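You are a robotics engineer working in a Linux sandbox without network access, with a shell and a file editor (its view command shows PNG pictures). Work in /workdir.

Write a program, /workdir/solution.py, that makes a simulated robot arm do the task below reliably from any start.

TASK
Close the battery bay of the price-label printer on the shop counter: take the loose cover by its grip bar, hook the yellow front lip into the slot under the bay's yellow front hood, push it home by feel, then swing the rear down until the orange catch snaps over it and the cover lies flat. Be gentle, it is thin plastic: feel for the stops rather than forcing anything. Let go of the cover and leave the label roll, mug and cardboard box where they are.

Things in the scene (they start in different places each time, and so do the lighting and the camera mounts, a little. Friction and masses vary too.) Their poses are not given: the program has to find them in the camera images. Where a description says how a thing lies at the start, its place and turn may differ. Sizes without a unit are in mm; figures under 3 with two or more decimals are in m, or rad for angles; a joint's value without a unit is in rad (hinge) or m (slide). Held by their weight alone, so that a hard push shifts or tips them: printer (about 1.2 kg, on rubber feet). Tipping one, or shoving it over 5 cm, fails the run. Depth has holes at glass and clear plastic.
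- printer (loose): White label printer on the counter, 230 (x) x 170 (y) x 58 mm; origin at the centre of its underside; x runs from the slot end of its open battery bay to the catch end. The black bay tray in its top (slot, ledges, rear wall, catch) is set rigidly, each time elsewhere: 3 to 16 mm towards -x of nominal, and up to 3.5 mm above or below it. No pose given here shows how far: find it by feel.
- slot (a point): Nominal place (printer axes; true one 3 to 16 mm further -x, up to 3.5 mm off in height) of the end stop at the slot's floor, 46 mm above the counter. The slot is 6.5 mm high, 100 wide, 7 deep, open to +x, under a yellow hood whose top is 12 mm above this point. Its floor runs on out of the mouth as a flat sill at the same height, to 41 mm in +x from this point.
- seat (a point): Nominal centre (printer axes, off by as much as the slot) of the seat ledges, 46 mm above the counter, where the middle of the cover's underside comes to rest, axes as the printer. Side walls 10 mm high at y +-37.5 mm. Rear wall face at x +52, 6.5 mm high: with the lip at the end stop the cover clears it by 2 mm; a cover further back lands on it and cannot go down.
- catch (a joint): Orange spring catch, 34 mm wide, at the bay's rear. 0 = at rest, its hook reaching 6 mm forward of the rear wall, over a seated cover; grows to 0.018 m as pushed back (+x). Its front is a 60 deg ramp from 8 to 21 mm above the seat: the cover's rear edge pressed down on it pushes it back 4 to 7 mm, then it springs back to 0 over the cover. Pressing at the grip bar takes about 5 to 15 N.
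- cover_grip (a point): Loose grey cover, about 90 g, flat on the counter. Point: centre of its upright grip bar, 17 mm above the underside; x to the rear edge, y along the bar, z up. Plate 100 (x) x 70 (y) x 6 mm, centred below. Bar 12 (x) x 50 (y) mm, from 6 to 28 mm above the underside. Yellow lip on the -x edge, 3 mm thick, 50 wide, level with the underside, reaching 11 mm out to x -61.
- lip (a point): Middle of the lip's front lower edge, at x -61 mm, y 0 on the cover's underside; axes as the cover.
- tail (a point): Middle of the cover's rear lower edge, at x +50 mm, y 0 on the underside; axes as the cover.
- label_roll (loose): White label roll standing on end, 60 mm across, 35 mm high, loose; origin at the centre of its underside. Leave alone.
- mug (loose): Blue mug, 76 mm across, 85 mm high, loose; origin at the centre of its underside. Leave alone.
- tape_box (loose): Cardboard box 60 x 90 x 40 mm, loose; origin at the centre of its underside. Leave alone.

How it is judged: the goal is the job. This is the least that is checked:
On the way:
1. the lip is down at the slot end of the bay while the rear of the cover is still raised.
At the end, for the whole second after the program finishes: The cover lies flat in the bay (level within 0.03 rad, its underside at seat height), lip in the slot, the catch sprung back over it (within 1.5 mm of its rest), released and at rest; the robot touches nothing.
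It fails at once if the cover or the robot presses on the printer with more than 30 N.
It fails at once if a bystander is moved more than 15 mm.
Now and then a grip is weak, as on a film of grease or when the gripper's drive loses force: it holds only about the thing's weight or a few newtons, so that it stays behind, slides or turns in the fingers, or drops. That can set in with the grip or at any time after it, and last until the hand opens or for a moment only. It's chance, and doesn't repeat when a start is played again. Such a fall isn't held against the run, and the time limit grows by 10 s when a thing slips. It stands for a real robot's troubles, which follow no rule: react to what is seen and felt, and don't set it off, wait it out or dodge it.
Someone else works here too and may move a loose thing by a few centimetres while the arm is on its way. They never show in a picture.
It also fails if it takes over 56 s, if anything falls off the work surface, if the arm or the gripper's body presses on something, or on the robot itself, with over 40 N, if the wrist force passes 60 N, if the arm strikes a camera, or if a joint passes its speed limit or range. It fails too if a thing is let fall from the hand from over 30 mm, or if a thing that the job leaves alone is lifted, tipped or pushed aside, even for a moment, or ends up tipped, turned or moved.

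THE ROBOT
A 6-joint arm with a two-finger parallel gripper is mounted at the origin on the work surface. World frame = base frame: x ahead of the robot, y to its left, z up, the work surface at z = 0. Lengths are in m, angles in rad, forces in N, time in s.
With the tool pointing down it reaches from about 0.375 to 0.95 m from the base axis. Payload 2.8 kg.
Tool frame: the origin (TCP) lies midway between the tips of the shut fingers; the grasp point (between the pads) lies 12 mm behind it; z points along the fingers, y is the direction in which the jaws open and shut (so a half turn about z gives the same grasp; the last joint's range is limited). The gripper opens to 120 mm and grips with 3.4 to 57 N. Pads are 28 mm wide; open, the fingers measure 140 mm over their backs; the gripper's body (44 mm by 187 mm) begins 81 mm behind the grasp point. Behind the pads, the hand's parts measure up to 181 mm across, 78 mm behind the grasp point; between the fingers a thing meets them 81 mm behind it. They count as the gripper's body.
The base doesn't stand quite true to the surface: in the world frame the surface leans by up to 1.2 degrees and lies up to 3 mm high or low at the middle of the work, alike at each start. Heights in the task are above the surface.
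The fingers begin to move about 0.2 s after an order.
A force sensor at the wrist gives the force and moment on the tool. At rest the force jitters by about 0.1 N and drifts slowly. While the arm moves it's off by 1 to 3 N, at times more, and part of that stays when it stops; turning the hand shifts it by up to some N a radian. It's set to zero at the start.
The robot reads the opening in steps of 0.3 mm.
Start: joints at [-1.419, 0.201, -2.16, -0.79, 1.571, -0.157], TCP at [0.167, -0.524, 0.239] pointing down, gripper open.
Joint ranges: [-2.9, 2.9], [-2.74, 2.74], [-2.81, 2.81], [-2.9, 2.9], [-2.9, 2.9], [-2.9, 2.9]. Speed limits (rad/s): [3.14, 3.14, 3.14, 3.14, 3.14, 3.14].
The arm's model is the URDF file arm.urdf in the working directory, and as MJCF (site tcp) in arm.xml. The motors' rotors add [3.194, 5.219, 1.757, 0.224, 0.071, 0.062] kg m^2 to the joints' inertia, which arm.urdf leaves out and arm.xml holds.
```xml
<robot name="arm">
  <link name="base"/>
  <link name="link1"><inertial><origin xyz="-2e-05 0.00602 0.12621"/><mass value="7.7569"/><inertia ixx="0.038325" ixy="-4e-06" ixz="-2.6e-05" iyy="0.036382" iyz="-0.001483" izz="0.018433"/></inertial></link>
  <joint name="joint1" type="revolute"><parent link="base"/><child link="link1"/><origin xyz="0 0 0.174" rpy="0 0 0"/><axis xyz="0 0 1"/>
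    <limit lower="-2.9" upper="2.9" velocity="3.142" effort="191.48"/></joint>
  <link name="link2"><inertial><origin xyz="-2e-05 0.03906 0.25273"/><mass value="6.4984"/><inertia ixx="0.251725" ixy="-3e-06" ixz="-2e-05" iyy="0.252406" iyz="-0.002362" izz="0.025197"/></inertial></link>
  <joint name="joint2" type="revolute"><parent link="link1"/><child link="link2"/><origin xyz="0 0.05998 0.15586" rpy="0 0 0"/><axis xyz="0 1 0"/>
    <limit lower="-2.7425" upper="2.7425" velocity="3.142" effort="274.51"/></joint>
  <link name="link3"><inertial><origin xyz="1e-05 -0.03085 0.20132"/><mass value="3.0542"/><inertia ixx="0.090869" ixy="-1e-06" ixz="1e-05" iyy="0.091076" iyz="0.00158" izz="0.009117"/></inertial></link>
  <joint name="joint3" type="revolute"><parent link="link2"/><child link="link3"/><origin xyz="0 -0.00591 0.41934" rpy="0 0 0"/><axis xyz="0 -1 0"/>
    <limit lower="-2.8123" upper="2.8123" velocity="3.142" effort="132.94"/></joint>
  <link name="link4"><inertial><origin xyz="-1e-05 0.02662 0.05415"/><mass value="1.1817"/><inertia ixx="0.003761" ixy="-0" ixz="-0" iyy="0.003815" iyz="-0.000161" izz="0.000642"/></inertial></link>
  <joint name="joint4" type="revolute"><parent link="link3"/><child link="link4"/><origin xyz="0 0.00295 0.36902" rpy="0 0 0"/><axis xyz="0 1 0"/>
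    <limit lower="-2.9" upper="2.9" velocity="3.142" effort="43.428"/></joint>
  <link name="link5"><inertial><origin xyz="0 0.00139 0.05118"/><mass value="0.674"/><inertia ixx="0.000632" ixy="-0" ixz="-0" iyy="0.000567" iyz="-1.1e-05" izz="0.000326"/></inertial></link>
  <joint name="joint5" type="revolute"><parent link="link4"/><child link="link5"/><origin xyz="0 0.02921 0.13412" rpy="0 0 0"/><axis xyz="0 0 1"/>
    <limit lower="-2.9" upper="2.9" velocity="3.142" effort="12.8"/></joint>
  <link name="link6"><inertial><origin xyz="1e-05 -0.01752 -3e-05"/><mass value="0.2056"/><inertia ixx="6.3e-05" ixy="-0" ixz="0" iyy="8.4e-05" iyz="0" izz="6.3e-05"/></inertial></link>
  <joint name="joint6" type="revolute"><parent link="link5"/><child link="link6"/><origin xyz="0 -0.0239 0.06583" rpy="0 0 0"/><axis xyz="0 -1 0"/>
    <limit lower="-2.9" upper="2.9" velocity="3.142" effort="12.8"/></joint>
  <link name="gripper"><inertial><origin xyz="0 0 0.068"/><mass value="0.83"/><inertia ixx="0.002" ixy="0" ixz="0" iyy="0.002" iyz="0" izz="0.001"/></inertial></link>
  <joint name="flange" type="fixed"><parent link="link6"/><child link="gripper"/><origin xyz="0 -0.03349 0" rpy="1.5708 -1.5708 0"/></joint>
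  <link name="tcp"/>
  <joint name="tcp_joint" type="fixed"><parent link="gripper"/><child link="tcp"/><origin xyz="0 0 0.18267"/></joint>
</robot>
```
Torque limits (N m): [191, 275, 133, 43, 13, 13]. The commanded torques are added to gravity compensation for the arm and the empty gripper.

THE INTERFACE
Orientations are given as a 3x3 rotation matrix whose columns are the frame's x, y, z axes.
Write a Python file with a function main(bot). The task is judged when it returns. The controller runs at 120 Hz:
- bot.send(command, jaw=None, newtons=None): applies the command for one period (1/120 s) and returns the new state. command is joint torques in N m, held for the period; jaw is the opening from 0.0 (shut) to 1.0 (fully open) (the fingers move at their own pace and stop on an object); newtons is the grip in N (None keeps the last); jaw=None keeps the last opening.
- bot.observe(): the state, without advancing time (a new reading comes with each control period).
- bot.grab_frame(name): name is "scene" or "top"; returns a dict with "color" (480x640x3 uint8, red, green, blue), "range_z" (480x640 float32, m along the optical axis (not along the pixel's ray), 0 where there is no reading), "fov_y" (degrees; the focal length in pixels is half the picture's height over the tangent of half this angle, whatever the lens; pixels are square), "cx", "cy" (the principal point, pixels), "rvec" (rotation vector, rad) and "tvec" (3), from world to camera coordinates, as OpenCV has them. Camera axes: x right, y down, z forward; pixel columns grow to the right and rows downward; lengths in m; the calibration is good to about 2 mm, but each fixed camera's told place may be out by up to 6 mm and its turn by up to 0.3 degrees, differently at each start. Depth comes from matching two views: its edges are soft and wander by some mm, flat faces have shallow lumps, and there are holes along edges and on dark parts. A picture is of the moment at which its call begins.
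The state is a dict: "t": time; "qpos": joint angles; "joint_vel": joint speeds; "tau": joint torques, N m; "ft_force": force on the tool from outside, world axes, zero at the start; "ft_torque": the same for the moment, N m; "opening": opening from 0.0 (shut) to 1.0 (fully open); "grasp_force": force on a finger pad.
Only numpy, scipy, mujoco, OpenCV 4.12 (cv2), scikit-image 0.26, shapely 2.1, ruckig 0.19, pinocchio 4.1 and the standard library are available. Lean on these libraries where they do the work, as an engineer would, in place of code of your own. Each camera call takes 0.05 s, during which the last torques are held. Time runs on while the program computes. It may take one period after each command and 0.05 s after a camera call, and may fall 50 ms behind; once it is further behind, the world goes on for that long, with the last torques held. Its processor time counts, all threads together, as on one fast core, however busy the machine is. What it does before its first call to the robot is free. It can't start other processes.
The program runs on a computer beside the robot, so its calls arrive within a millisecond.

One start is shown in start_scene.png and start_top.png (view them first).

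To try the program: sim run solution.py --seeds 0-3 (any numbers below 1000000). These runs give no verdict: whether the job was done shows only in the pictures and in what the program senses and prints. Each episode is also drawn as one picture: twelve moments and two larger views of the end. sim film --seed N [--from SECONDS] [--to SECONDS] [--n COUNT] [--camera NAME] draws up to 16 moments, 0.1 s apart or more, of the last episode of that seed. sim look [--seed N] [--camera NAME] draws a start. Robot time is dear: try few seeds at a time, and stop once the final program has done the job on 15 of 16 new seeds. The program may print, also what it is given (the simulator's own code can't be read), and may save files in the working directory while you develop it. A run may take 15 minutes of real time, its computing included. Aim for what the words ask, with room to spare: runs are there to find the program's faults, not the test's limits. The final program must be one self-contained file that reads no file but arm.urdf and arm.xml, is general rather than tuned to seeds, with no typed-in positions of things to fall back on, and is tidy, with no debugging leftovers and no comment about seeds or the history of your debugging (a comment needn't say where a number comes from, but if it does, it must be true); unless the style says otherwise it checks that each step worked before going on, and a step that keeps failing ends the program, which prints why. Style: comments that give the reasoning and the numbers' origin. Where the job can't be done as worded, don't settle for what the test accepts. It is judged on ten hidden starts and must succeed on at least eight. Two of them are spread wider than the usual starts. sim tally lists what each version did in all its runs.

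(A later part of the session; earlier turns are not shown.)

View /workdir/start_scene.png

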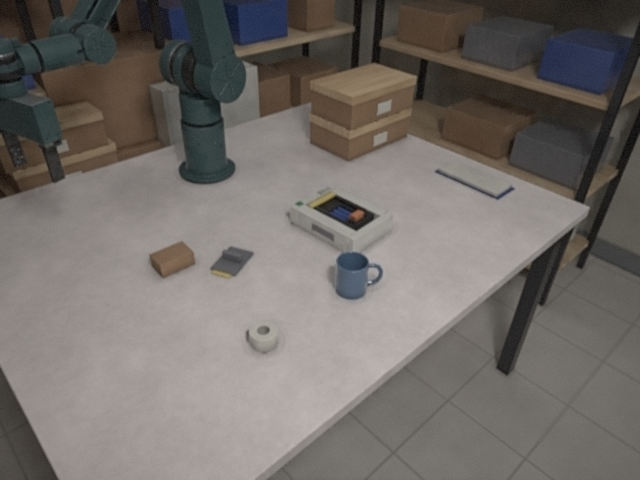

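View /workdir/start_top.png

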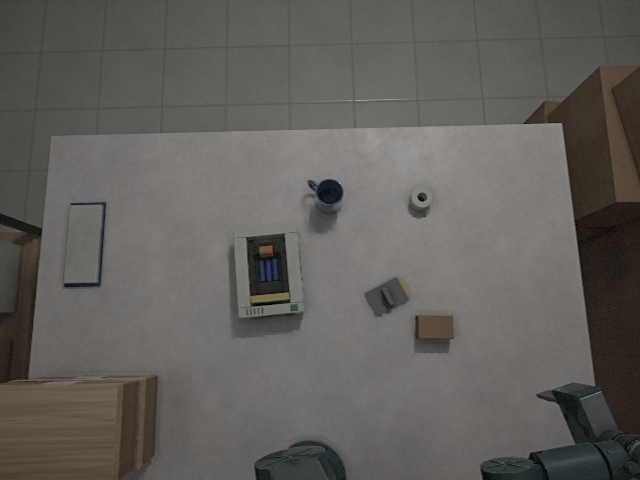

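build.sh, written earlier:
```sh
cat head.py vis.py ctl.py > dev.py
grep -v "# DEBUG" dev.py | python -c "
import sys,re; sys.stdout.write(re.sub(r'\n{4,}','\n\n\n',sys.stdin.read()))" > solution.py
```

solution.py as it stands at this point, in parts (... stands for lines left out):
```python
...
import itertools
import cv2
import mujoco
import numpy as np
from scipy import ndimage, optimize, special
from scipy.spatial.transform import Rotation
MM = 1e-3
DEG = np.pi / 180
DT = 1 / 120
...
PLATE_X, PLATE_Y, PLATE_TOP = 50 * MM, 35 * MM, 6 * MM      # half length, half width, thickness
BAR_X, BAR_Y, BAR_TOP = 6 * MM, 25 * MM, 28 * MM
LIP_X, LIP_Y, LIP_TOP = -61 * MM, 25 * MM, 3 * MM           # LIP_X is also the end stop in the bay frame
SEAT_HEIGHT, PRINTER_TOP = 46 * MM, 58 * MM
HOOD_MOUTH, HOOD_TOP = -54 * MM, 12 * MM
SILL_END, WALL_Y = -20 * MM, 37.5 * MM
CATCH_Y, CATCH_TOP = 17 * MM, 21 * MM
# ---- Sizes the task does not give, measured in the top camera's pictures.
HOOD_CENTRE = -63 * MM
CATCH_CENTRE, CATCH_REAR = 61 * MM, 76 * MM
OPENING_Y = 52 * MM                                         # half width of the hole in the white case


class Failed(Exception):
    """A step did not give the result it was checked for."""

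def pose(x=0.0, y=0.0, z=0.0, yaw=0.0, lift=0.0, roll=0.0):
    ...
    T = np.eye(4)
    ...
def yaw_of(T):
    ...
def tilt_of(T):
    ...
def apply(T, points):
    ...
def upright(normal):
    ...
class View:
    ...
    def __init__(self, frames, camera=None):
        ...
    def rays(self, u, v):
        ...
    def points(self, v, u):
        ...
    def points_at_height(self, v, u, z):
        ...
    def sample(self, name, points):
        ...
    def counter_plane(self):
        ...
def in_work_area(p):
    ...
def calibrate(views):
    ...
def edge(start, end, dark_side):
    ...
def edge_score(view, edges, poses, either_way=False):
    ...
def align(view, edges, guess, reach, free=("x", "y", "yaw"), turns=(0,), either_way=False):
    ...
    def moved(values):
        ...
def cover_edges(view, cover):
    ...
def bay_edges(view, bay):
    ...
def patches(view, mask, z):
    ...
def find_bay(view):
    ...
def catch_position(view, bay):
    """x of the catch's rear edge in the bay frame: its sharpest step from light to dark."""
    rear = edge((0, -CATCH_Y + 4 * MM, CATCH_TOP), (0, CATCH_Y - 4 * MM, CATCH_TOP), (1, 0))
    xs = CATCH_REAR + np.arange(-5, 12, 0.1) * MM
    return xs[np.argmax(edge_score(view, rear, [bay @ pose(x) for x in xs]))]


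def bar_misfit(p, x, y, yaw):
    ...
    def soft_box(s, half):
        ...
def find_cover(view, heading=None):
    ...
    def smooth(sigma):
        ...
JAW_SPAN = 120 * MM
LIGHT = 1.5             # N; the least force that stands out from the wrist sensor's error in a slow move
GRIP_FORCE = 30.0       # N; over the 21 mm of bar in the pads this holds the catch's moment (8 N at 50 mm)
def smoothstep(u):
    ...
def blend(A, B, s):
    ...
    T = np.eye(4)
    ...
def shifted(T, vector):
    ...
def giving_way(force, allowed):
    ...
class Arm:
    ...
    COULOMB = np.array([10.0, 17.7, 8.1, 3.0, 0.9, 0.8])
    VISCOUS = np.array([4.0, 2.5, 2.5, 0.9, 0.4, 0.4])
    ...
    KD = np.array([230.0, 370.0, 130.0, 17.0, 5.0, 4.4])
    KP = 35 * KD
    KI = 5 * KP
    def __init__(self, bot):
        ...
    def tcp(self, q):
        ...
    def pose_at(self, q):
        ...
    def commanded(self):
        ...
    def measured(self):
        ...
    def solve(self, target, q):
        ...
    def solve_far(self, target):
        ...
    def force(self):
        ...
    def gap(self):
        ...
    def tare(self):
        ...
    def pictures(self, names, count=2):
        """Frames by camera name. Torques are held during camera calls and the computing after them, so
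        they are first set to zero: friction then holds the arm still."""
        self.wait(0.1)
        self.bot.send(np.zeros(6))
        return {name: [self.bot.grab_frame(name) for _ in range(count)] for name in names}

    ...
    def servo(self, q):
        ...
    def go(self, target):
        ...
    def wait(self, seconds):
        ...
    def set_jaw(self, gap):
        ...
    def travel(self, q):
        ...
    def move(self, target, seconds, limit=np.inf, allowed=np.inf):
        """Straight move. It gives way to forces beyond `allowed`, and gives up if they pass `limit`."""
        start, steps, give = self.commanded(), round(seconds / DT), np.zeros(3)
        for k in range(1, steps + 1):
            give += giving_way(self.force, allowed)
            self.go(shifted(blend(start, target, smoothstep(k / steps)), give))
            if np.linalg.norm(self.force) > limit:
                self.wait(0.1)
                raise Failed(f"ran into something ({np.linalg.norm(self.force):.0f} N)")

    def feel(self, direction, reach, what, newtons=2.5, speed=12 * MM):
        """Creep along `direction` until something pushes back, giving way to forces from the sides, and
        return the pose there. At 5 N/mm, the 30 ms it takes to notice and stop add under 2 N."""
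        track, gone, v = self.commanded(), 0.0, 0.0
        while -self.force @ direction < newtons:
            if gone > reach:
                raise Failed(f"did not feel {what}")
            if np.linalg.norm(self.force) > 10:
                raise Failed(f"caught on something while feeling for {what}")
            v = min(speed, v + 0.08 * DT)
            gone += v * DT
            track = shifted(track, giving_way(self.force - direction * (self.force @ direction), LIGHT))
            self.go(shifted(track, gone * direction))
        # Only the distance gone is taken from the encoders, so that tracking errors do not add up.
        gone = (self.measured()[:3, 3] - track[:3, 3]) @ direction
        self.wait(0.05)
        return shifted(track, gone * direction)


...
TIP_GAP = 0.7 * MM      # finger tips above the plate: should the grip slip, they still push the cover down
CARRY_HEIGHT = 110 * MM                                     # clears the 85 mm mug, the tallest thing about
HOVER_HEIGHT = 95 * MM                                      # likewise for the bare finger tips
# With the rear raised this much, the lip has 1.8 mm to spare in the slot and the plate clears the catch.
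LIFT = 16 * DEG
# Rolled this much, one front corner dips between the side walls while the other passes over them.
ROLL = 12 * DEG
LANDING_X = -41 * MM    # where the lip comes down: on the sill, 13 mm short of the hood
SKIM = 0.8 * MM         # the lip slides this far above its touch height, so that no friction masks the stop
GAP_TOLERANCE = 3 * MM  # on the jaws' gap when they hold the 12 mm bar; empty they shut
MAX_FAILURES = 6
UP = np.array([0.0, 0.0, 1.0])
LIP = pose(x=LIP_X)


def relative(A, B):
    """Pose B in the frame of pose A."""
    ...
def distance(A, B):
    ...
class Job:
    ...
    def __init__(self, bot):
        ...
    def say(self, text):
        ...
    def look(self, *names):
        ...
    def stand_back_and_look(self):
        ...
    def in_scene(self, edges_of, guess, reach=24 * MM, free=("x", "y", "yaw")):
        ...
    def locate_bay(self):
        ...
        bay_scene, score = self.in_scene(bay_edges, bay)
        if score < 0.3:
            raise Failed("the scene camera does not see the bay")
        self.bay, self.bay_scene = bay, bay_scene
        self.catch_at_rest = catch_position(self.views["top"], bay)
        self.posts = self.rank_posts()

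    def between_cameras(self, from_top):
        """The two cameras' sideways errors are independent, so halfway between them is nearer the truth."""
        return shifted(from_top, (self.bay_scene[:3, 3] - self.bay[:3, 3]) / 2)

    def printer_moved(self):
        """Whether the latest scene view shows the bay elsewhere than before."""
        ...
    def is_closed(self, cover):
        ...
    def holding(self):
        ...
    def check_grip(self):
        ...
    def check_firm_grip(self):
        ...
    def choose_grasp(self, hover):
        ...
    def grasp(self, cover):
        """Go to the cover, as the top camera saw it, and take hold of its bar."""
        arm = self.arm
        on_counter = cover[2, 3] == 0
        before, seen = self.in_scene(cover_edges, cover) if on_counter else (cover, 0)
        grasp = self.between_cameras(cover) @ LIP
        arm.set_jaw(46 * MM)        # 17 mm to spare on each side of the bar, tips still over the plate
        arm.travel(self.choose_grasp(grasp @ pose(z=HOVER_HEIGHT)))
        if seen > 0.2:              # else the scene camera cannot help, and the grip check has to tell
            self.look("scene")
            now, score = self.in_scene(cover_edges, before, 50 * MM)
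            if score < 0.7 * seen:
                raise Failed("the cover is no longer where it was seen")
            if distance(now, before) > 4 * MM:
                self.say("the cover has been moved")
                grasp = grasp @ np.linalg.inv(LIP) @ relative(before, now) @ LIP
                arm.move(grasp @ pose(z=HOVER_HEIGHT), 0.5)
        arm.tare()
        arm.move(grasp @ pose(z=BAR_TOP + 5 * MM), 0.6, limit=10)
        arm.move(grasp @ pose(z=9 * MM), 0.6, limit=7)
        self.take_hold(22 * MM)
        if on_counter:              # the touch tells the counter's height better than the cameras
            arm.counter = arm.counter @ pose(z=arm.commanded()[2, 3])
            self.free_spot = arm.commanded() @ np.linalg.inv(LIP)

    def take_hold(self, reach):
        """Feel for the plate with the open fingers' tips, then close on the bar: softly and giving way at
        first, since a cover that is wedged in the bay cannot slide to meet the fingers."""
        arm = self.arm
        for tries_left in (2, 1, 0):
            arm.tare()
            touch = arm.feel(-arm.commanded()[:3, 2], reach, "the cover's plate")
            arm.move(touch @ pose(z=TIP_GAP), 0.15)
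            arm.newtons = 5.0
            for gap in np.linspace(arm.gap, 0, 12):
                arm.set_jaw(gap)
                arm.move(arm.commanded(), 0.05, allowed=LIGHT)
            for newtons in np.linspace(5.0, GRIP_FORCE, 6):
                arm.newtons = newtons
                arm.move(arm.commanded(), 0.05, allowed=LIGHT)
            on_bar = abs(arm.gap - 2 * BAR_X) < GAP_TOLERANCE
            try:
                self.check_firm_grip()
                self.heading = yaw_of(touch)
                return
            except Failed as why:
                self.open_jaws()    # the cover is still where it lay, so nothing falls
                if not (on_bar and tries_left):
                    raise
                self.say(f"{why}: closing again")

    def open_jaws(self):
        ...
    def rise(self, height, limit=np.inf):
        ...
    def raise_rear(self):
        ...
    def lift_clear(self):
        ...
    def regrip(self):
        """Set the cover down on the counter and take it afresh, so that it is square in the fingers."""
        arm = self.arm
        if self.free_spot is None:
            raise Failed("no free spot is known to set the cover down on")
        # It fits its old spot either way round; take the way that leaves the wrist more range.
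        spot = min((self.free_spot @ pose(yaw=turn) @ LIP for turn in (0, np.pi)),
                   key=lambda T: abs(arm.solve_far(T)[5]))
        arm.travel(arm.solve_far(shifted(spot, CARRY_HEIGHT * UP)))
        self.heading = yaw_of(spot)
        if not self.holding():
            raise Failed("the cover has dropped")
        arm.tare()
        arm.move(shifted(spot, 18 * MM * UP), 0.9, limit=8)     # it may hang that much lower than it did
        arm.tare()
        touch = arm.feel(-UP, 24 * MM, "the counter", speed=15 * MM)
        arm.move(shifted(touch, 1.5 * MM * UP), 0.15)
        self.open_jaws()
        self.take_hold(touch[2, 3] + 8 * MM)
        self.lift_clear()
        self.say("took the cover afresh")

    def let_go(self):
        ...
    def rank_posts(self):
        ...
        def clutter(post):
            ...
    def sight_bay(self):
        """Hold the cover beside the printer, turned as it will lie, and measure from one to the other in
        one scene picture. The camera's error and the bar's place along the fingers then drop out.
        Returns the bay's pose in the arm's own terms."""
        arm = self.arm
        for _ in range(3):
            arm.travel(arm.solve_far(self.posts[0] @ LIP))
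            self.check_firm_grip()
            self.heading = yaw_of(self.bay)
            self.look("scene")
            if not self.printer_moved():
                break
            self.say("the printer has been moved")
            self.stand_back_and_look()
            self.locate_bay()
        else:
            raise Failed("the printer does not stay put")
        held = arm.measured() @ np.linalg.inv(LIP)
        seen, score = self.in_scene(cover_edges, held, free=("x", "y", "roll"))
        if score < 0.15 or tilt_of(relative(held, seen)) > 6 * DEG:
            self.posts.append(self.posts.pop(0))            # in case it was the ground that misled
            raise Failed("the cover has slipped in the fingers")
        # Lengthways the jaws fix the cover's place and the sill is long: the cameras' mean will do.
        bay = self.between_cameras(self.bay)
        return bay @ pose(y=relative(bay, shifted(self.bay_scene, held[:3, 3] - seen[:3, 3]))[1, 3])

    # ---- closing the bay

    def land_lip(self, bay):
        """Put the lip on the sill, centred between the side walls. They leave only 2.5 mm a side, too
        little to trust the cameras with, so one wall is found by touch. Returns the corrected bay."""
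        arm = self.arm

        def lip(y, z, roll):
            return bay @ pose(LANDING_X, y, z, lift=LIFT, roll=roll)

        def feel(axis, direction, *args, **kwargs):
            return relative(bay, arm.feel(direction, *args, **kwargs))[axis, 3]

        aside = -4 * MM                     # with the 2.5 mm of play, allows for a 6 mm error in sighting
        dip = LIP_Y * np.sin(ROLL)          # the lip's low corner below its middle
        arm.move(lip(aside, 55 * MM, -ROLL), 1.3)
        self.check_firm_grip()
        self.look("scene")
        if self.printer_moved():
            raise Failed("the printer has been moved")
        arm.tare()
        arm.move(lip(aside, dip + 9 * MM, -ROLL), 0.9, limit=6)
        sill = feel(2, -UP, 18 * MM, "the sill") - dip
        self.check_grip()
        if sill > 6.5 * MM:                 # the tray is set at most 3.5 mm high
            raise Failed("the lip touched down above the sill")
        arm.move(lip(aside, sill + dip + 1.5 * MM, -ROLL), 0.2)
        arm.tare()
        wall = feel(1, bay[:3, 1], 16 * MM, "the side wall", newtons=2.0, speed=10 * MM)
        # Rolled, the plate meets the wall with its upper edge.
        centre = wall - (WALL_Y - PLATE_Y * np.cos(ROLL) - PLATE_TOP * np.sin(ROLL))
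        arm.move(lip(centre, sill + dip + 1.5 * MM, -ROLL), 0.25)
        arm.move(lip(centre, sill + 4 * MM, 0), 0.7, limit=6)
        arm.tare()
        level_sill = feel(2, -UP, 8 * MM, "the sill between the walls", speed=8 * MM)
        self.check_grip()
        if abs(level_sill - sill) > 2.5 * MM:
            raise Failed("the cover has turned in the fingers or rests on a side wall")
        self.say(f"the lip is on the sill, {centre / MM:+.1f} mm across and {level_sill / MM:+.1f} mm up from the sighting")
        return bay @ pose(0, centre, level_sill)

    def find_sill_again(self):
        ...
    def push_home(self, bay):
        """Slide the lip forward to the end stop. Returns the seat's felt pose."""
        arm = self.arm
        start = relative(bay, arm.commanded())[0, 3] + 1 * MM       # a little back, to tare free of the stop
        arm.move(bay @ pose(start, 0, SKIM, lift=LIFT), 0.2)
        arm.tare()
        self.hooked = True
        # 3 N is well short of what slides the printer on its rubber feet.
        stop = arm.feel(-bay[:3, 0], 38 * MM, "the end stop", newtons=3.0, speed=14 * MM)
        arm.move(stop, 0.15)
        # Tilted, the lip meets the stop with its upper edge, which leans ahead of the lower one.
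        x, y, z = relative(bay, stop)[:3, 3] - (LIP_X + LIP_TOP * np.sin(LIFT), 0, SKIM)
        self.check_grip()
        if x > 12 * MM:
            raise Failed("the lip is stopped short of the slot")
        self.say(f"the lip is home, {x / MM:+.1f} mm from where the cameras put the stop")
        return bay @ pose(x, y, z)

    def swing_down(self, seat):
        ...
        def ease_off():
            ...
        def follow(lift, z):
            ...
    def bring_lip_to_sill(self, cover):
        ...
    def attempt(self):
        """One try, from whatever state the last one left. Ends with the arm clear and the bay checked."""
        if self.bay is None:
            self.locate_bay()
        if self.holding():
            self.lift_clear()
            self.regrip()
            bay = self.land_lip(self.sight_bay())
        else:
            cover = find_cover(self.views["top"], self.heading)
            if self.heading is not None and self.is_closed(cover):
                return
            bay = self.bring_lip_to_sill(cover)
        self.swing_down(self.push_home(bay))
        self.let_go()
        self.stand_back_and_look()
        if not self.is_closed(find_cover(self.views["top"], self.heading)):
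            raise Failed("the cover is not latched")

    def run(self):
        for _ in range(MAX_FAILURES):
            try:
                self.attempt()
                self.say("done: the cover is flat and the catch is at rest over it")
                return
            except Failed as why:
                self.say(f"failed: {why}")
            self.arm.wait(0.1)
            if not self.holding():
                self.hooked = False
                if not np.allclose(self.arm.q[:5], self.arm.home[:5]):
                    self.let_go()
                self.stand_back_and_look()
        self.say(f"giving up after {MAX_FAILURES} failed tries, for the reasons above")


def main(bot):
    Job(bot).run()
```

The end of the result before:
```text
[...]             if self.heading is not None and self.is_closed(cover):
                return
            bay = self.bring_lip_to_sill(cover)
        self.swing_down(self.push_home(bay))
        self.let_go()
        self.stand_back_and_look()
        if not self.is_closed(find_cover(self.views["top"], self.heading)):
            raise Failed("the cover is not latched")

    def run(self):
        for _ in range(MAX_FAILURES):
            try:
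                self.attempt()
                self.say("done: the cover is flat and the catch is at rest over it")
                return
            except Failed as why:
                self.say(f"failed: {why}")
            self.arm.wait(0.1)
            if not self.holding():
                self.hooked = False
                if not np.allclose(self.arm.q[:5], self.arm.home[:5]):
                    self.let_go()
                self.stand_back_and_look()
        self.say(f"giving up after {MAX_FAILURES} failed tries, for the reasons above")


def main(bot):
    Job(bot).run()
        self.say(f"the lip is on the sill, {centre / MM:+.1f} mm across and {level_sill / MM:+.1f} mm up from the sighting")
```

```bash
cd /workdir; python - <<'E'
s=open('ctl.py').read()
def rep(a,b):
    global s
    assert a in s, a
    s=s.replace(a,b)
rep('''                self.wait(0.1)
                raise Failed(f"ran into something ({np.linalg.norm(self.force):.0f} N)")
''','''                self.relax(0.4)
                raise Failed(f"ran into something (over {limit:.0f} N)")

    def relax(self, seconds):
        """Stay in place, but give way to any force."""
        self.move(self.commanded(), seconds, allowed=LIGHT)
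''')
rep('''            if np.linalg.norm(self.force) > 10:
''','''            if np.linalg.norm(self.force) > 10:
                self.relax(0.4)
''')
rep("arm.move(arm.commanded(), 0.05, allowed=LIGHT)","arm.relax(0.05)")
rep('''        if self.holding():
            self.lift_clear()''','''        if self.holding():
            self.arm.tare()
            self.lift_clear()''')
rep('''        arm.move(shifted(spot, 18 * MM * UP), 0.9, limit=8)     # it may hang that much lower than it did
        arm.tare()
        touch = arm.feel(-UP, 24 * MM, "the counter", speed=15 * MM)
        arm.move(shifted(touch, 1.5 * MM * UP), 0.15)
        self.open_jaws()
''','''        arm.move(shifted(spot, 24 * MM * UP), 0.9, limit=8)     # it may hang by the very top of its bar
        arm.tare()
        touch = arm.feel(-UP, 30 * MM, "the counter", speed=20 * MM)
        arm.move(shifted(touch, 1.5 * MM * UP), 0.15)
        self.open_jaws()
        # It may also have slid along its bar, so the open fingers go back to the middle.
        self.look("scene")
        cover = spot @ np.linalg.inv(LIP)
        seen, score = self.in_scene(cover_edges, cover)
        aside = relative(cover, shifted(seen, -self.camera_gap() / 2))[1, 3]
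        print('   aside', round(aside / MM, 1), round(score, 2))  # DEBUG
        if score > COVER_SEEN and abs(aside) > 3 * MM:
            arm.move(arm.commanded() @ pose(y=aside, z=2 * MM), 0.4, limit=8)
''')
rep("self.take_hold(touch[2, 3] + 8 * MM)","self.take_hold(touch[2, 3] + 10 * MM)")
rep('''    def between_cameras(self, from_top):''','''    def camera_gap(self):
        """From where the top camera puts a thing to where the scene camera puts it."""
        return self.bay_scene[:3, 3] - self.bay[:3, 3]

    def between_cameras(self, from_top):''')
rep("(self.bay_scene[:3, 3] - self.bay[:3, 3]) / 2)","self.camera_gap() / 2)")
rep("if seen > 0.2:              #","if seen > COVER_SEEN:       #")
rep("MAX_FAILURES = 6","""COVER_SEEN = 0.2        # edge score; a cover in the scene camera's view was measured at 0.25 to 0.5
MAX_FAILURES = 6
TIME_LIMIT = 56.0""")
rep('''        if score < 0.15 or tilt_of(relative(held, seen)) > 6 * DEG:
            self.posts.append(self.posts.pop(0))            # in case it was the ground that misled
            raise Failed("the cover has slipped in the fingers")
        # Lengthways the jaws fix the cover's place and the sill is long: the cameras' mean will do.
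        bay = self.between_cameras(self.bay)
''','''        # Lengthways the jaws fix the cover's place and the sill is long: the cameras' mean will do.
        bay = self.between_cameras(self.bay)
        turned = tilt_of(relative(held, seen)) > 6 * DEG    # a square cover reads up to 3 deg
        if turned or score < COVER_SEEN:
            self.posts.append(self.posts.pop(0))            # in case it was the ground that misled
        if score < COVER_SEEN:
            self.say("the held cover is hard to see: going by the cameras' mean and by feel")
            return bay
        if turned:
            raise Failed("the cover has turned in the fingers")
''')
rep('''"the sill") - dip
        self.check_grip()''','''"the sill") - dip
        self.check_firm_grip()''')
rep('''        if abs(level_sill - sill) > 2.5 * MM:
''','''        # The two touches differ by 0.2 mm per mm that the grip is off the bar's middle, by 0.9 mm per
        # degree that the cover has turned in the fingers, and by 7 mm if a corner is on a wall.
        if abs(level_sill - sill) > 3 * MM:
''')
rep('''self.say(f"the lip is on the sill, {centre / MM:+.1f} mm across and {level_sill / MM:+.1f} mm up from the sighting")''','''self.say(f"the lip is on the sill, {centre / MM:+.1f} mm across, {level_sill / MM:+.1f} mm up from as seen")''')
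rep("grasp @ pose(z=9 * MM), 0.6, limit=7","grasp @ pose(z=9 * MM), 0.7, limit=7")
rep('''            if self.heading is not None and self.is_closed(cover):
                return
''','''            if self.heading is not None and self.is_closed(cover):
                return "the cover is flat and the catch is at rest over it"
''')
rep('''        self.let_go()
        self.stand_back_and_look()
        if not self.is_closed(find_cover(self.views["top"], self.heading)):
            raise Failed("the cover is not latched")
''','''        self.let_go()
        if self.arm.state["t"] > TIME_LIMIT - 4:            # standing back and looking takes up to 3 s
            return "the cover was felt to seat; there is no time left to look at it"
        self.stand_back_and_look()
        if not self.is_closed(find_cover(self.views["top"], self.heading)):
            raise Failed("the cover is not latched")
        return "the cover is flat and the catch is at rest over it"
''')
rep('''"""One try, from whatever state the last one left. Ends with the arm clear and the bay checked."""''','''"""One try, from whatever state the last one left. Returns what is known of the closed bay."""''')
rep('''                self.attempt()
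                self.say("done: the cover is flat and the catch is at rest over it")
''','''                outcome = self.attempt()
                self.say(f"done: {outcome}")
''')
rep("# 3 N is well short of what slides the printer on its rubber feet.","# 3 N is a quarter of the printer's weight, too little to slide it on its rubber feet.")
open('ctl.py','w').write(s)
s=open('vis.py').read()
rep("61 * MM, 76 * MM","60 * MM, 72 * MM")
rep("np.arange(-5, 12, 0.1)","np.arange(-5, 14, 0.1)")
open('vis.py','w').write(s)
E
bash build.sh; awk 'length>120' solution.py; sim run solution.py --seeds 100-105
```

```text
seed 100: ran (24.32 s, 0.38 s of it while the program computed)
  peaks (forces smoothed over 0.04 s; joint_speed as a share of its limit): {'wrist_N': 9.16, 'joint_speed': 0.55}
  printed:
      6.3 s  picked up the cover
     13.5 s  the lip is on the sill, -0.3 mm across, +1.2 mm up from as seen
     15.8 s  the lip is home, -1.9 mm from where the cameras put the stop
     18.5 s  the cover is down: 8 N at +0.1 mm from the sill's height
     22.7 s  seen: cover's rear +0.6 mm from the seat, catch +0.2 mm from rest
     22.7 s  done: the cover is flat and the catch is at rest over it
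seed 101: ran (24.85 s, 0.34 s of it while the program computed)
  peaks (forces smoothed over 0.04 s; joint_speed as a share of its limit): {'wrist_N': 8.26, 'joint_speed': 0.77}
  printed:
      6.5 s  picked up the cover
     14.1 s  the lip is on the sill, -2.1 mm across, +3.2 mm up from as seen
     16.1 s  the lip is home, +1.2 mm from where the cameras put the stop
     18.9 s  the cover is down: 8 N at +0.0 mm from the sill's height
     23.2 s  seen: cover's rear +1.7 mm from the seat, catch -0.1 mm from rest
     23.2 s  done: the cover is flat and the catch is at rest over it
seed 102: ran (25.85 s, 0.3 s of it while the program computed)
  peaks (forces smoothed over 0.04 s; joint_speed as a share of its limit): {'wrist_N': 8.43, 'joint_speed': 0.55}; upsets: ['cover was moved 26 mm at 1.3 s']
  printed:
      2.0 s  the cover has been moved
      7.3 s  picked up the cover
     14.7 s  the lip is on the sill, -0.9 mm across, -2.3 mm up from as seen
     16.9 s  the lip is home, -0.3 mm from where the cameras put the stop
     19.7 s  the cover is down: 8 N at +0.1 mm from the sill's height
     24.2 s  seen: cover's rear +3.3 mm from the seat, catch -0.3 mm from rest
     24.2 s  done: the cover is flat and the catch is at rest over it
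seed 103: ran (26.46 s, 0.42 s of it while the program computed)
  peaks (forces smoothed over 0.04 s; joint_speed as a share of its limit): {'wrist_N': 9.05, 'joint_speed': 0.77}; upsets: ['cover was moved 18 mm at 1.0 s']
  printed:
      1.6 s  the cover has been moved
      6.3 s  picked up the cover
     15.7 s  the lip is on the sill, -1.6 mm across, -3.8 mm up from as seen
     17.9 s  the lip is home, -0.7 mm from where the cameras put the stop
     20.8 s  the cover is down: 8 N at -0.0 mm from the sill's height
     24.9 s  seen: cover's rear +2.4 mm from the seat, catch +0.0 mm from rest
     24.9 s  done: the cover is flat and the catch is at rest over it
seed 104: ran (25.06 s, 0.27 s of it while the program computed)
  peaks (forces smoothed over 0.04 s; joint_speed as a share of its limit): {'wrist_N': 9.16, 'joint_speed': 0.77}
  printed:
      6.3 s  picked up the cover
     14.5 s  the lip is on the sill, -0.3 mm across, +1.7 mm up from as seen
     16.5 s  the lip is home, +1.6 mm from where the cameras put the stop
     19.3 s  the cover is down: 8 N at +0.1 mm from the sill's height
     23.5 s  seen: cover's rear +1.2 mm from the seat, catch -0.1 mm from rest
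     23.5 s  done: the cover is flat and the catch is at rest over it
seed 105: ran (25.68 s, 0.21 s of it while the program computed)
  peaks (forces smoothed over 0.04 s; joint_speed as a share of its limit): {'wrist_N': 8.41, 'joint_speed': 0.67}; upsets: ['cover was moved 29 mm at 1.2 s']
  printed:
      1.8 s  the cover has been moved
      6.8 s  picked up the cover
     14.2 s  the lip is on the sill, -1.2 mm across, -3.1 mm up from as seen
     16.8 s  the lip is home, -4.8 mm from where the cameras put the stop
     19.6 s  the cover is down: 8 N at +0.1 mm from the sill's height
     24.1 s  seen: cover's rear +1.6 mm from the seat, catch -0.7 mm from rest
     24.1 s  done: the cover is flat and the catch is at rest over it
seed 100 drawn, picture: /workdir/pics/film_41_100.png
seed 101 drawn, picture: /workdir/pics/film_41_101.png
seed 102 drawn, picture: /workdir/pics/film_41_102.png
seed 103 drawn, picture: /workdir/pics/film_41_103.png
seed 104 drawn, picture: /workdir/pics/film_41_104.png
seed 105 drawn, picture: /workdir/pics/film_41_105.png
6 run
```

```bash
cd /workdir; cat dev.py > f3.py; cat >> f3.py <<'E'

_g, _p, once = Job.grasp, Job.push_home, set()
Job.grasp = lambda self, c: _g(self, c @ pose(y=0.010))
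def ph(self, bay):
    r = _p(self, bay)
    if not once:
        once.add(1); raise Failed('injected')
    return r
Job.push_home = ph
E
sed -i 's/if seen > COVER_SEEN: /if False: /' f3.py; sim run f3.py --seeds 7 | grep -v -E "raw|again \[|misfits"
```

View /workdir/pics/film_41_105.png

```text
seed 7: ran (55.48 s, 0.18 s of it while the program computed)
  peaks (forces smoothed over 0.04 s; joint_speed as a share of its limit): {'wrist_N': 8.68, 'joint_speed': 0.59}
  printed:
       bay [558.7, 129.6, 46.0, -8.6, 0.0, 0.0] [564.7, 134.6, 46.0, -8.8, 0.0, 0.0] 0.62
       post [0.0, -270.0, 64.0, -8.6, 0.0, 0.0]
       cover [545.9, -145.9, 0.0, 6.6, 0.0, 0.0] [552.2, -152.2, 0.0, 6.6, 0.0, 0.0] 0.32
       gap 11.9 30.0 [ 0.1 -0.   0.3]
       counter -2.3
      6.7 s  picked up the cover
       in hand [-1.7, -8.6, 0.0, 0.0, -0.0, -2.5] 0.44
       sill -1.0 diff 3.4 centre -1.0
     13.6 s  failed: the cover has turned in the fingers or rests on a side wall
       aside -10.9 0.24
       gap 11.9 30.0 [-0.1  0.1  0. ]
     21.7 s  took the cover afresh
       in hand [-1.2, 2.1, 0.0, 0.0, -0.0, -2.4] 0.45
       sill 0.8 diff 1.2 centre -0.9
     28.7 s  the lip is on the sill, -0.9 mm across, +2.0 mm up from as seen
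       stop [-0.5 -0.   0. ]
     30.9 s  the lip is home, -0.5 mm from where the cameras put the stop
     30.9 s  failed: injected
       aside 0.5 0.26
       gap 11.9 30.0 [ 0.1 -0.   0.2]
     40.3 s  took the cover afresh
       in hand [-1.4, 2.0, 0.0, -0.0, -0.0, -2.5] 0.45
       sill 0.5 diff 1.3 centre -0.9
     47.3 s  the lip is on the sill, -0.9 mm across, +1.8 mm up from as seen
       stop [-0.5 -0.   0. ]
     49.5 s  the lip is home, -0.5 mm from where the cameras put the stop
       pressed [1.1, 0.5, -0.0, 0.0, 0.1, 0.1] [0.6 0.  0. ] [-1.8  0.   9.2]
     52.4 s  the cover is down: 8 N at -0.0 mm from the sill's height
     54.2 s  done: the cover was felt to seat; there is no time left to look at it
    log 5586 weak s 0.8
1 run
```

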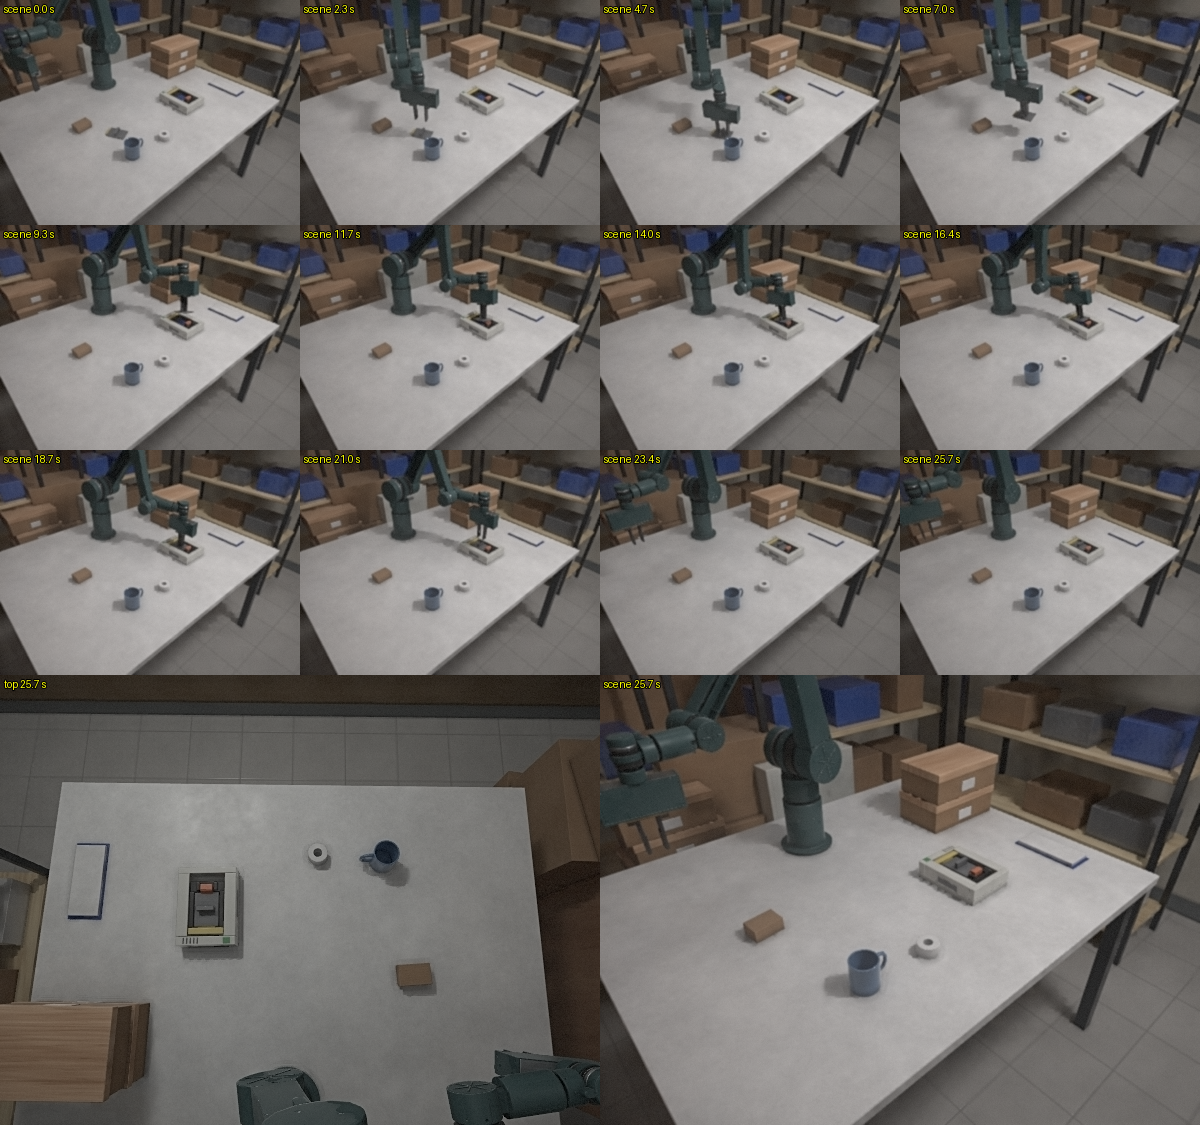

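```bash
cd /workdir; sim run solution.py --seeds 106-110 | grep -v drawn; sim run solution.py --seeds 111-115 | grep -v drawn
```

```text
seed 106: ran (26.17 s, 0.31 s of it while the program computed)
  peaks (forces smoothed over 0.04 s; joint_speed as a share of its limit): {'wrist_N': 8.01, 'joint_speed': 0.77}
  printed:
      6.6 s  picked up the cover
     15.2 s  the lip is on the sill, -1.4 mm across, -2.9 mm up from as seen
     17.3 s  the lip is home, -0.2 mm from where the cameras put the stop
     20.1 s  the cover is down: 8 N at +0.0 mm from the sill's height
     24.5 s  seen: cover's rear +1.1 mm from the seat, catch -0.2 mm from rest
     24.5 s  done: the cover is flat and the catch is at rest over it
seed 107: ran (24.37 s, 0.32 s of it while the program computed)
  peaks (forces smoothed over 0.04 s; joint_speed as a share of its limit): {'wrist_N': 9.67, 'joint_speed': 0.46}
  printed:
      6.0 s  picked up the cover
     13.4 s  the lip is on the sill, -0.9 mm across, -2.1 mm up from as seen
     15.7 s  the lip is home, -3.0 mm from where the cameras put the stop
     18.5 s  the cover is down: 8 N at +0.0 mm from the sill's height
     22.7 s  seen: cover's rear -2.0 mm from the seat, catch +0.3 mm from rest
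     22.7 s  done: the cover is flat and the catch is at rest over it
seed 108: ran (26.49 s, 0.33 s of it while the program computed)
  peaks (forces smoothed over 0.04 s; joint_speed as a share of its limit): {'wrist_N': 8.17, 'joint_speed': 0.77}; upsets: ['cover was moved 27 mm at 1.2 s']
  printed:
      1.9 s  the cover has been moved
      7.0 s  picked up the cover
     15.5 s  the lip is on the sill, -1.2 mm across, -2.2 mm up from as seen
     17.9 s  the lip is home, -3.9 mm from where the cameras put the stop
     20.6 s  the cover is down: 8 N at +0.2 mm from the sill's height
     24.9 s  seen: cover's rear -1.0 mm from the seat, catch -0.6 mm from rest
     24.9 s  done: the cover is flat and the catch is at rest over it
seed 109: ran (24.62 s, 0.3 s of it while the program computed)
  peaks (forces smoothed over 0.04 s; joint_speed as a share of its limit): {'wrist_N': 9.23, 'joint_speed': 0.56}
  printed:
      6.4 s  picked up the cover
     13.6 s  the lip is on the sill, -1.7 mm across, -1.8 mm up from as seen
     15.8 s  the lip is home, -0.8 mm from where the cameras put the stop
     18.6 s  the cover is down: 8 N at +0.1 mm from the sill's height
     23.0 s  seen: cover's rear +1.4 mm from the seat, catch +0.2 mm from rest
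     23.0 s  done: the cover is flat and the catch is at rest over it
seed 110: ran (23.99 s, 0.33 s of it while the program computed)
  peaks (forces smoothed over 0.04 s; joint_speed as a share of its limit): {'wrist_N': 8.27, 'joint_speed': 0.78}
  printed:
      6.3 s  picked up the cover
     13.4 s  the lip is on the sill, -1.4 mm across, +2.6 mm up from as seen
     15.4 s  the lip is home, +1.6 mm from where the cameras put the stop
     18.2 s  the cover is down: 8 N at +0.0 mm from the sill's height
     22.4 s  seen: cover's rear -1.1 mm from the seat, catch -0.2 mm from rest
     22.4 s  done: the cover is flat and the catch is at rest over it
5 run
seed 111: ran (24.09 s, 0.33 s of it while the program computed)
  peaks (forces smoothed over 0.04 s; joint_speed as a share of its limit): {'wrist_N': 7.58, 'joint_speed': 0.76}
  printed:
      6.1 s  picked up the cover
     13.5 s  the lip is on the sill, -1.3 mm across, -2.9 mm up from as seen
     15.7 s  the lip is home, -0.9 mm from where the cameras put the stop
     18.5 s  the cover is down: 8 N at +0.1 mm from the sill's height
     22.5 s  seen: cover's rear +1.2 mm from the seat, catch -0.3 mm from rest
     22.5 s  done: the cover is flat and the catch is at rest over it
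seed 112: ran (25.07 s, 0.3 s of it while the program computed)
  peaks (forces smoothed over 0.04 s; joint_speed as a share of its limit): {'wrist_N': 7.91, 'joint_speed': 0.78}
  printed:
      6.5 s  picked up the cover
     13.8 s  the lip is on the sill, -1.2 mm across, -0.1 mm up from as seen
     16.2 s  the lip is home, -3.5 mm from where the cameras put the stop
     19.0 s  the cover is down: 8 N at +0.0 mm from the sill's height
     23.5 s  seen: cover's rear +1.6 mm from the seat, catch -0.4 mm from rest
     23.5 s  done: the cover is flat and the catch is at rest over it
seed 113: ran (26.07 s, 0.33 s of it while the program computed)
  peaks (forces smoothed over 0.04 s; joint_speed as a share of its limit): {'wrist_N': 7.05, 'joint_speed': 0.77}
  printed:
      6.6 s  picked up the cover
     15.4 s  the lip is on the sill, +0.0 mm across, +3.1 mm up from as seen
     17.7 s  the lip is home, -2.2 mm from where the cameras put the stop
     20.5 s  the cover is down: 8 N at -0.0 mm from the sill's height
     24.4 s  seen: cover's rear +0.9 mm from the seat, catch +0.0 mm from rest
     24.4 s  done: the cover is flat and the catch is at rest over it
seed 114: ran (24.37 s, 0.33 s of it while the program computed)
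  peaks (forces smoothed over 0.04 s; joint_speed as a share of its limit): {'wrist_N': 8.56, 'joint_speed': 0.78}
  printed:
      6.3 s  picked up the cover
     13.8 s  the lip is on the sill, -1.3 mm across, +0.5 mm up from as seen
     15.9 s  the lip is home, -0.3 mm from where the cameras put the stop
     18.8 s  the cover is down: 8 N at +0.1 mm from the sill's height
     22.8 s  seen: cover's rear +0.6 mm from the seat, catch -0.1 mm from rest
     22.8 s  done: the cover is flat and the catch is at rest over it
seed 115: ran (25.62 s, 0.28 s of it while the program computed)
  peaks (forces smoothed over 0.04 s; joint_speed as a share of its limit): {'wrist_N': 8.54, 'joint_speed': 0.77}
  printed:
      6.2 s  picked up the cover
     14.6 s  the lip is on the sill, -1.3 mm across, -1.4 mm up from as seen
     16.9 s  the lip is home, -2.6 mm from where the cameras put the stop
     19.7 s  the cover is down: 8 N at +0.0 mm from the sill's height
     24.0 s  seen: cover's rear -0.4 mm from the seat, catch -0.5 mm from rest
     24.0 s  done: the cover is flat and the catch is at rest over it
5 run
```

```bash
cd /workdir; python - <<'E'
import cv2,glob,numpy as np
o=[]
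for s in range(100,116):
    im=cv2.imread(sorted(glob.glob(f'pics/film_*_{s}.png'))[-1])[675:,:600]; f=cv2.GaussianBlur(im.astype(np.float32),(0,0),2)
    m=(f[...,2]-f[...,1]); sub=m[130:330,130:330]; y,x=np.unravel_index(sub.argmax(),sub.shape)
    c=cv2.resize(cv2.getRectSubPix(im,(90,90),(float(x+130),float(y+130+20))),None,fx=4,fy=4,interpolation=cv2.INTER_LANCZOS4)
    c=cv2.convertScaleAbs(c,alpha=1.4); cv2.putText(c,str(s),(5,20),0,.7,(0,0,255),2); o.append(c)
cv2.imwrite('pics/all.png',np.vstack([np.hstack(o[i:i+4]) for i in range(0,16,4)]))
E
sim tally | tail -40; grep -n -i -E "debug|seed|pickle|LOG|SHOTS" solution.py; sed -n 305,345p solution.py; sed -n 350,420p solution.py; mkdir -p scratch; mv a[0-9].py v[0-9].py f[0-9].py cap.py dyn.py plot.py ikchk.py o.txt t.txt *.sh head.py vis.py ctl.py dev.py data scratch/; ls
```

View /workdir/pics/all.png

```text
versions 1-10: 25 runs
version 11, f1.py: 1 runs, on seeds 6; peak wrist force 8 N, highest fall 0 mm, largest shift of a thing to be left alone 0 mm
version 12, f2.py: 1 runs, on seeds 6; peak wrist force 9 N, highest fall 36 mm, largest shift of a thing to be left alone 0 mm
version 13, f3.py: 1 runs, on seeds 6; peak wrist force 8 N, highest fall 1 mm, largest shift of a thing to be left alone 0 mm
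version 14, f1.py: 1 runs, on seeds 6; peak wrist force 8 N, highest fall 78 mm, largest shift of a thing to be left alone 0 mm
version 15, f2.py: 1 runs, on seeds 6; peak wrist force 8 N, highest fall 37 mm, largest shift of a thing to be left alone 0 mm
version 16, f3.py: 1 runs, on seeds 6; peak wrist force 10 N, highest fall 1 mm, largest shift of a thing to be left alone 0 mm
version 17, f3.py: 1 runs, on seeds 7; peak wrist force 12 N, highest fall 1 mm, largest shift of a thing to be left alone 0 mm
version 18, f4.py: 1 runs, on seeds 7; peak wrist force 8 N, highest fall 0 mm, largest shift of a thing to be left alone 0 mm
version 19, f2.py: 1 runs, on seeds 7; peak wrist force 9 N, highest fall 1 mm, largest shift of a thing to be left alone 0 mm
version 20, f3.py: 1 runs, on seeds 7; peak wrist force 15 N, highest fall 1 mm, largest shift of a thing to be left alone 0 mm
version 21, solution.py as it stands: 16 runs, on seeds 100-115; peak wrist force 10 N, highest fall 0 mm, largest shift of a thing to be left alone 0 mm
version 22, f3.py: 1 runs, on seeds 7; peak wrist force 9 N, highest fall 0 mm, largest shift of a thing to be left alone 0 mm
        return max(ends, key=lambda end: np.cos(yaw_of(end) - heading))
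    return max(ends, key=lambda end: view.sample("yellow", apply(end, lip)).mean())


# ======================================================================================== the arm

JAW_SPAN = 120 * MM
LIGHT = 1.5             # N; the least force that stands out from the wrist sensor's error in a slow move
GRIP_FORCE = 30.0       # N; over the 21 mm of bar in the pads this holds the catch's moment (8 N at 50 mm)


def smoothstep(u):
    """Minimum-jerk blend from 0 to 1; its peak rate is 1.875."""
    return u ** 3 * (10 - 15 * u + 6 * u * u)


def blend(A, B, s):
    """The pose a share s of the way from A to B: origin on a straight line, turn about a fixed axis."""
    T = np.eye(4)
    T[:3, :3] = A[:3, :3] @ cv2.Rodrigues(s * cv2.Rodrigues(A[:3, :3].T @ B[:3, :3])[0])[0]
    T[:3, 3] = A[:3, 3] + s * (B[:3, 3] - A[:3, 3])
    return T


def shifted(T, vector):
    return pose(*vector) @ T


def giving_way(force, allowed):
    """How far to move in one period to relieve the part of a force beyond what is allowed. Against the
    arm's stiffness of about 5 N/mm, 1.5 mm/s per newton relieves it in some 0.15 s."""
    return DT * 1.5 * MM * (force - np.clip(force, -allowed, allowed))


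class Arm:
    """Position control and guarded moves. Poses are those of `self.held` (a frame fixed in the hand)
    in the counter frame."""

    # Friction as measured on free moves: Coulomb (N m) and viscous (N m s). It equals some 30 N at the
    # tool, so the arm cannot be made soft: it is run stiff, and gentleness comes from the wrist sensor.
    COULOMB = np.array([10.0, 17.7, 8.1, 3.0, 0.9, 0.8])
    KP = 35 * KD
    KI = 5 * KP

    def __init__(self, bot):
        self.model = mujoco.MjModel.from_xml_path("arm.xml")
        self.model.opt.gravity[:] = 0                       # the robot adds gravity itself
        self.data = mujoco.MjData(self.model)
        self.bot = bot
        self.state = bot.observe()
        self.home = self.state["qpos"].copy()
        self.q, self.motor = self.home.copy(), self.home.copy()
        self.speed, self.acceleration, self.integral = np.zeros((3, 6))
        self.counter, self.held = np.eye(4), np.eye(4)
        self.jaw, self.newtons = 1.0, GRIP_FORCE
        self.reading, self.zero = np.zeros((2, 3))

    # ---- kinematics

    def tcp(self, q):
        self.data.qpos[:] = q
        mujoco.mj_kinematics(self.model, self.data)
        T = np.eye(4)
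        T[:3, :3], T[:3, 3] = self.data.site_xmat[0].reshape(3, 3), self.data.site_xpos[0]
        return T

    def pose_at(self, q):
        return np.linalg.inv(self.counter) @ self.tcp(q) @ self.held

    def commanded(self):
        return self.pose_at(self.q)

    def measured(self):
        return self.pose_at(self.state["qpos"])

    def solve(self, target, q):
        """Joint angles for a pose, by Newton's method from q."""
        goal = self.counter @ target @ np.linalg.inv(self.held)
        J = np.zeros((6, 6))
        for _ in range(40):
            T = self.tcp(q)
            turn = Rotation.from_matrix(goal[:3, :3] @ T[:3, :3].T).as_rotvec()
            error = np.r_[goal[:3, 3] - T[:3, 3], turn]
            if abs(error).max() < 1e-7:
                return q
            mujoco.mj_comPos(self.model, self.data)
            mujoco.mj_jacSite(self.model, self.data, J[:3], J[3:], 0)
            step = np.linalg.solve(J, error)
            q = q + step / max(1, abs(step).max() / 0.3)
        raise Failed("a pose is out of reach")

    def solve_far(self, target):
        """The same for a distant pose: from the start posture turned towards it, last joint wrapped."""
        q = self.solve(target, np.r_[np.arctan2(target[1, 3], target[0, 3]), self.home[1:]])
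        q[5] = (q[5] + np.pi) % (2 * np.pi) - np.pi
        return q

    # ---- senses

    @property
    def force(self):
        """Smoothed outside force on the hand since the last tare, in counter axes."""
        return self.counter[:3, :3].T @ (self.reading - self.zero)

    @property
    def gap(self):
        return self.state["opening"] * JAW_SPAN

    def tare(self):
        """Zero the force in free air: its offset changes by a newton or two with every move."""
        self.wait(0.08)
        readings = []
arm.urdf
arm.xml
pics
scratch
solution.py
start_scene.png
start_top.png
```

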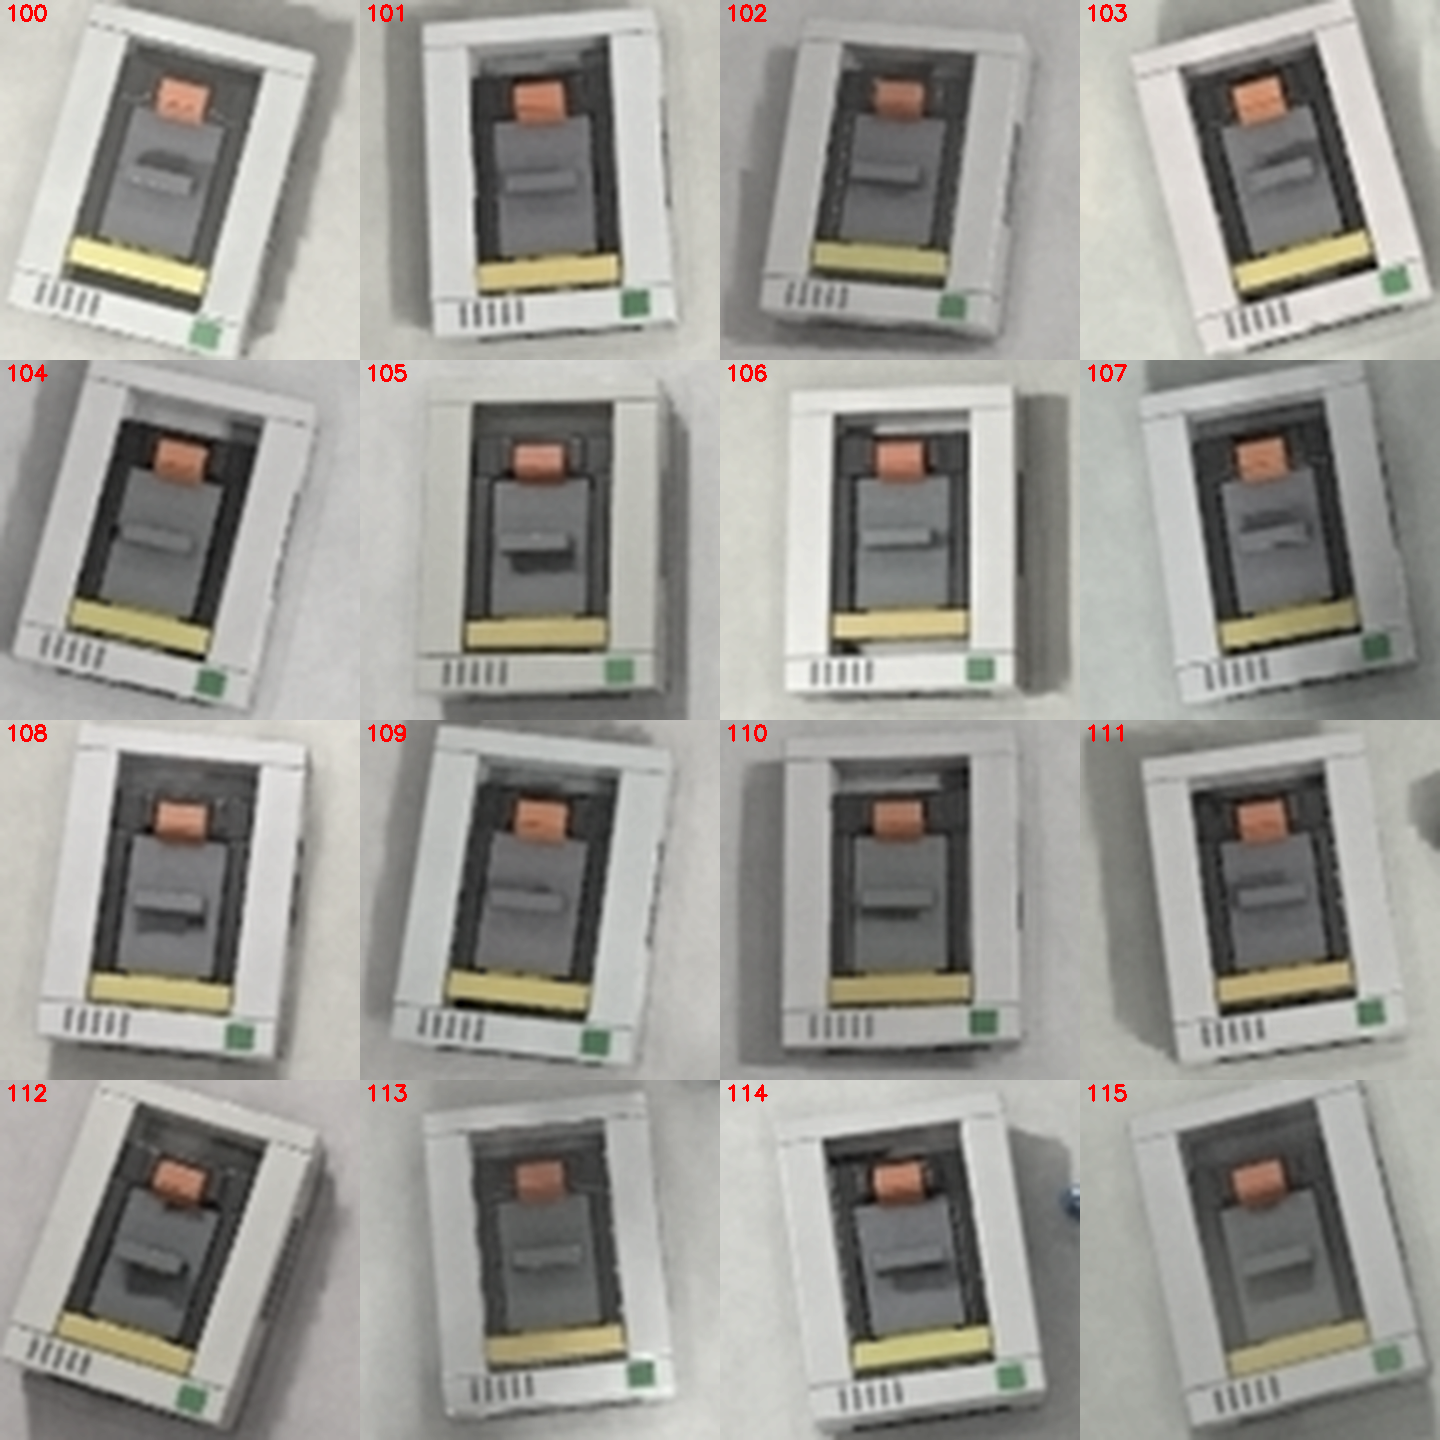

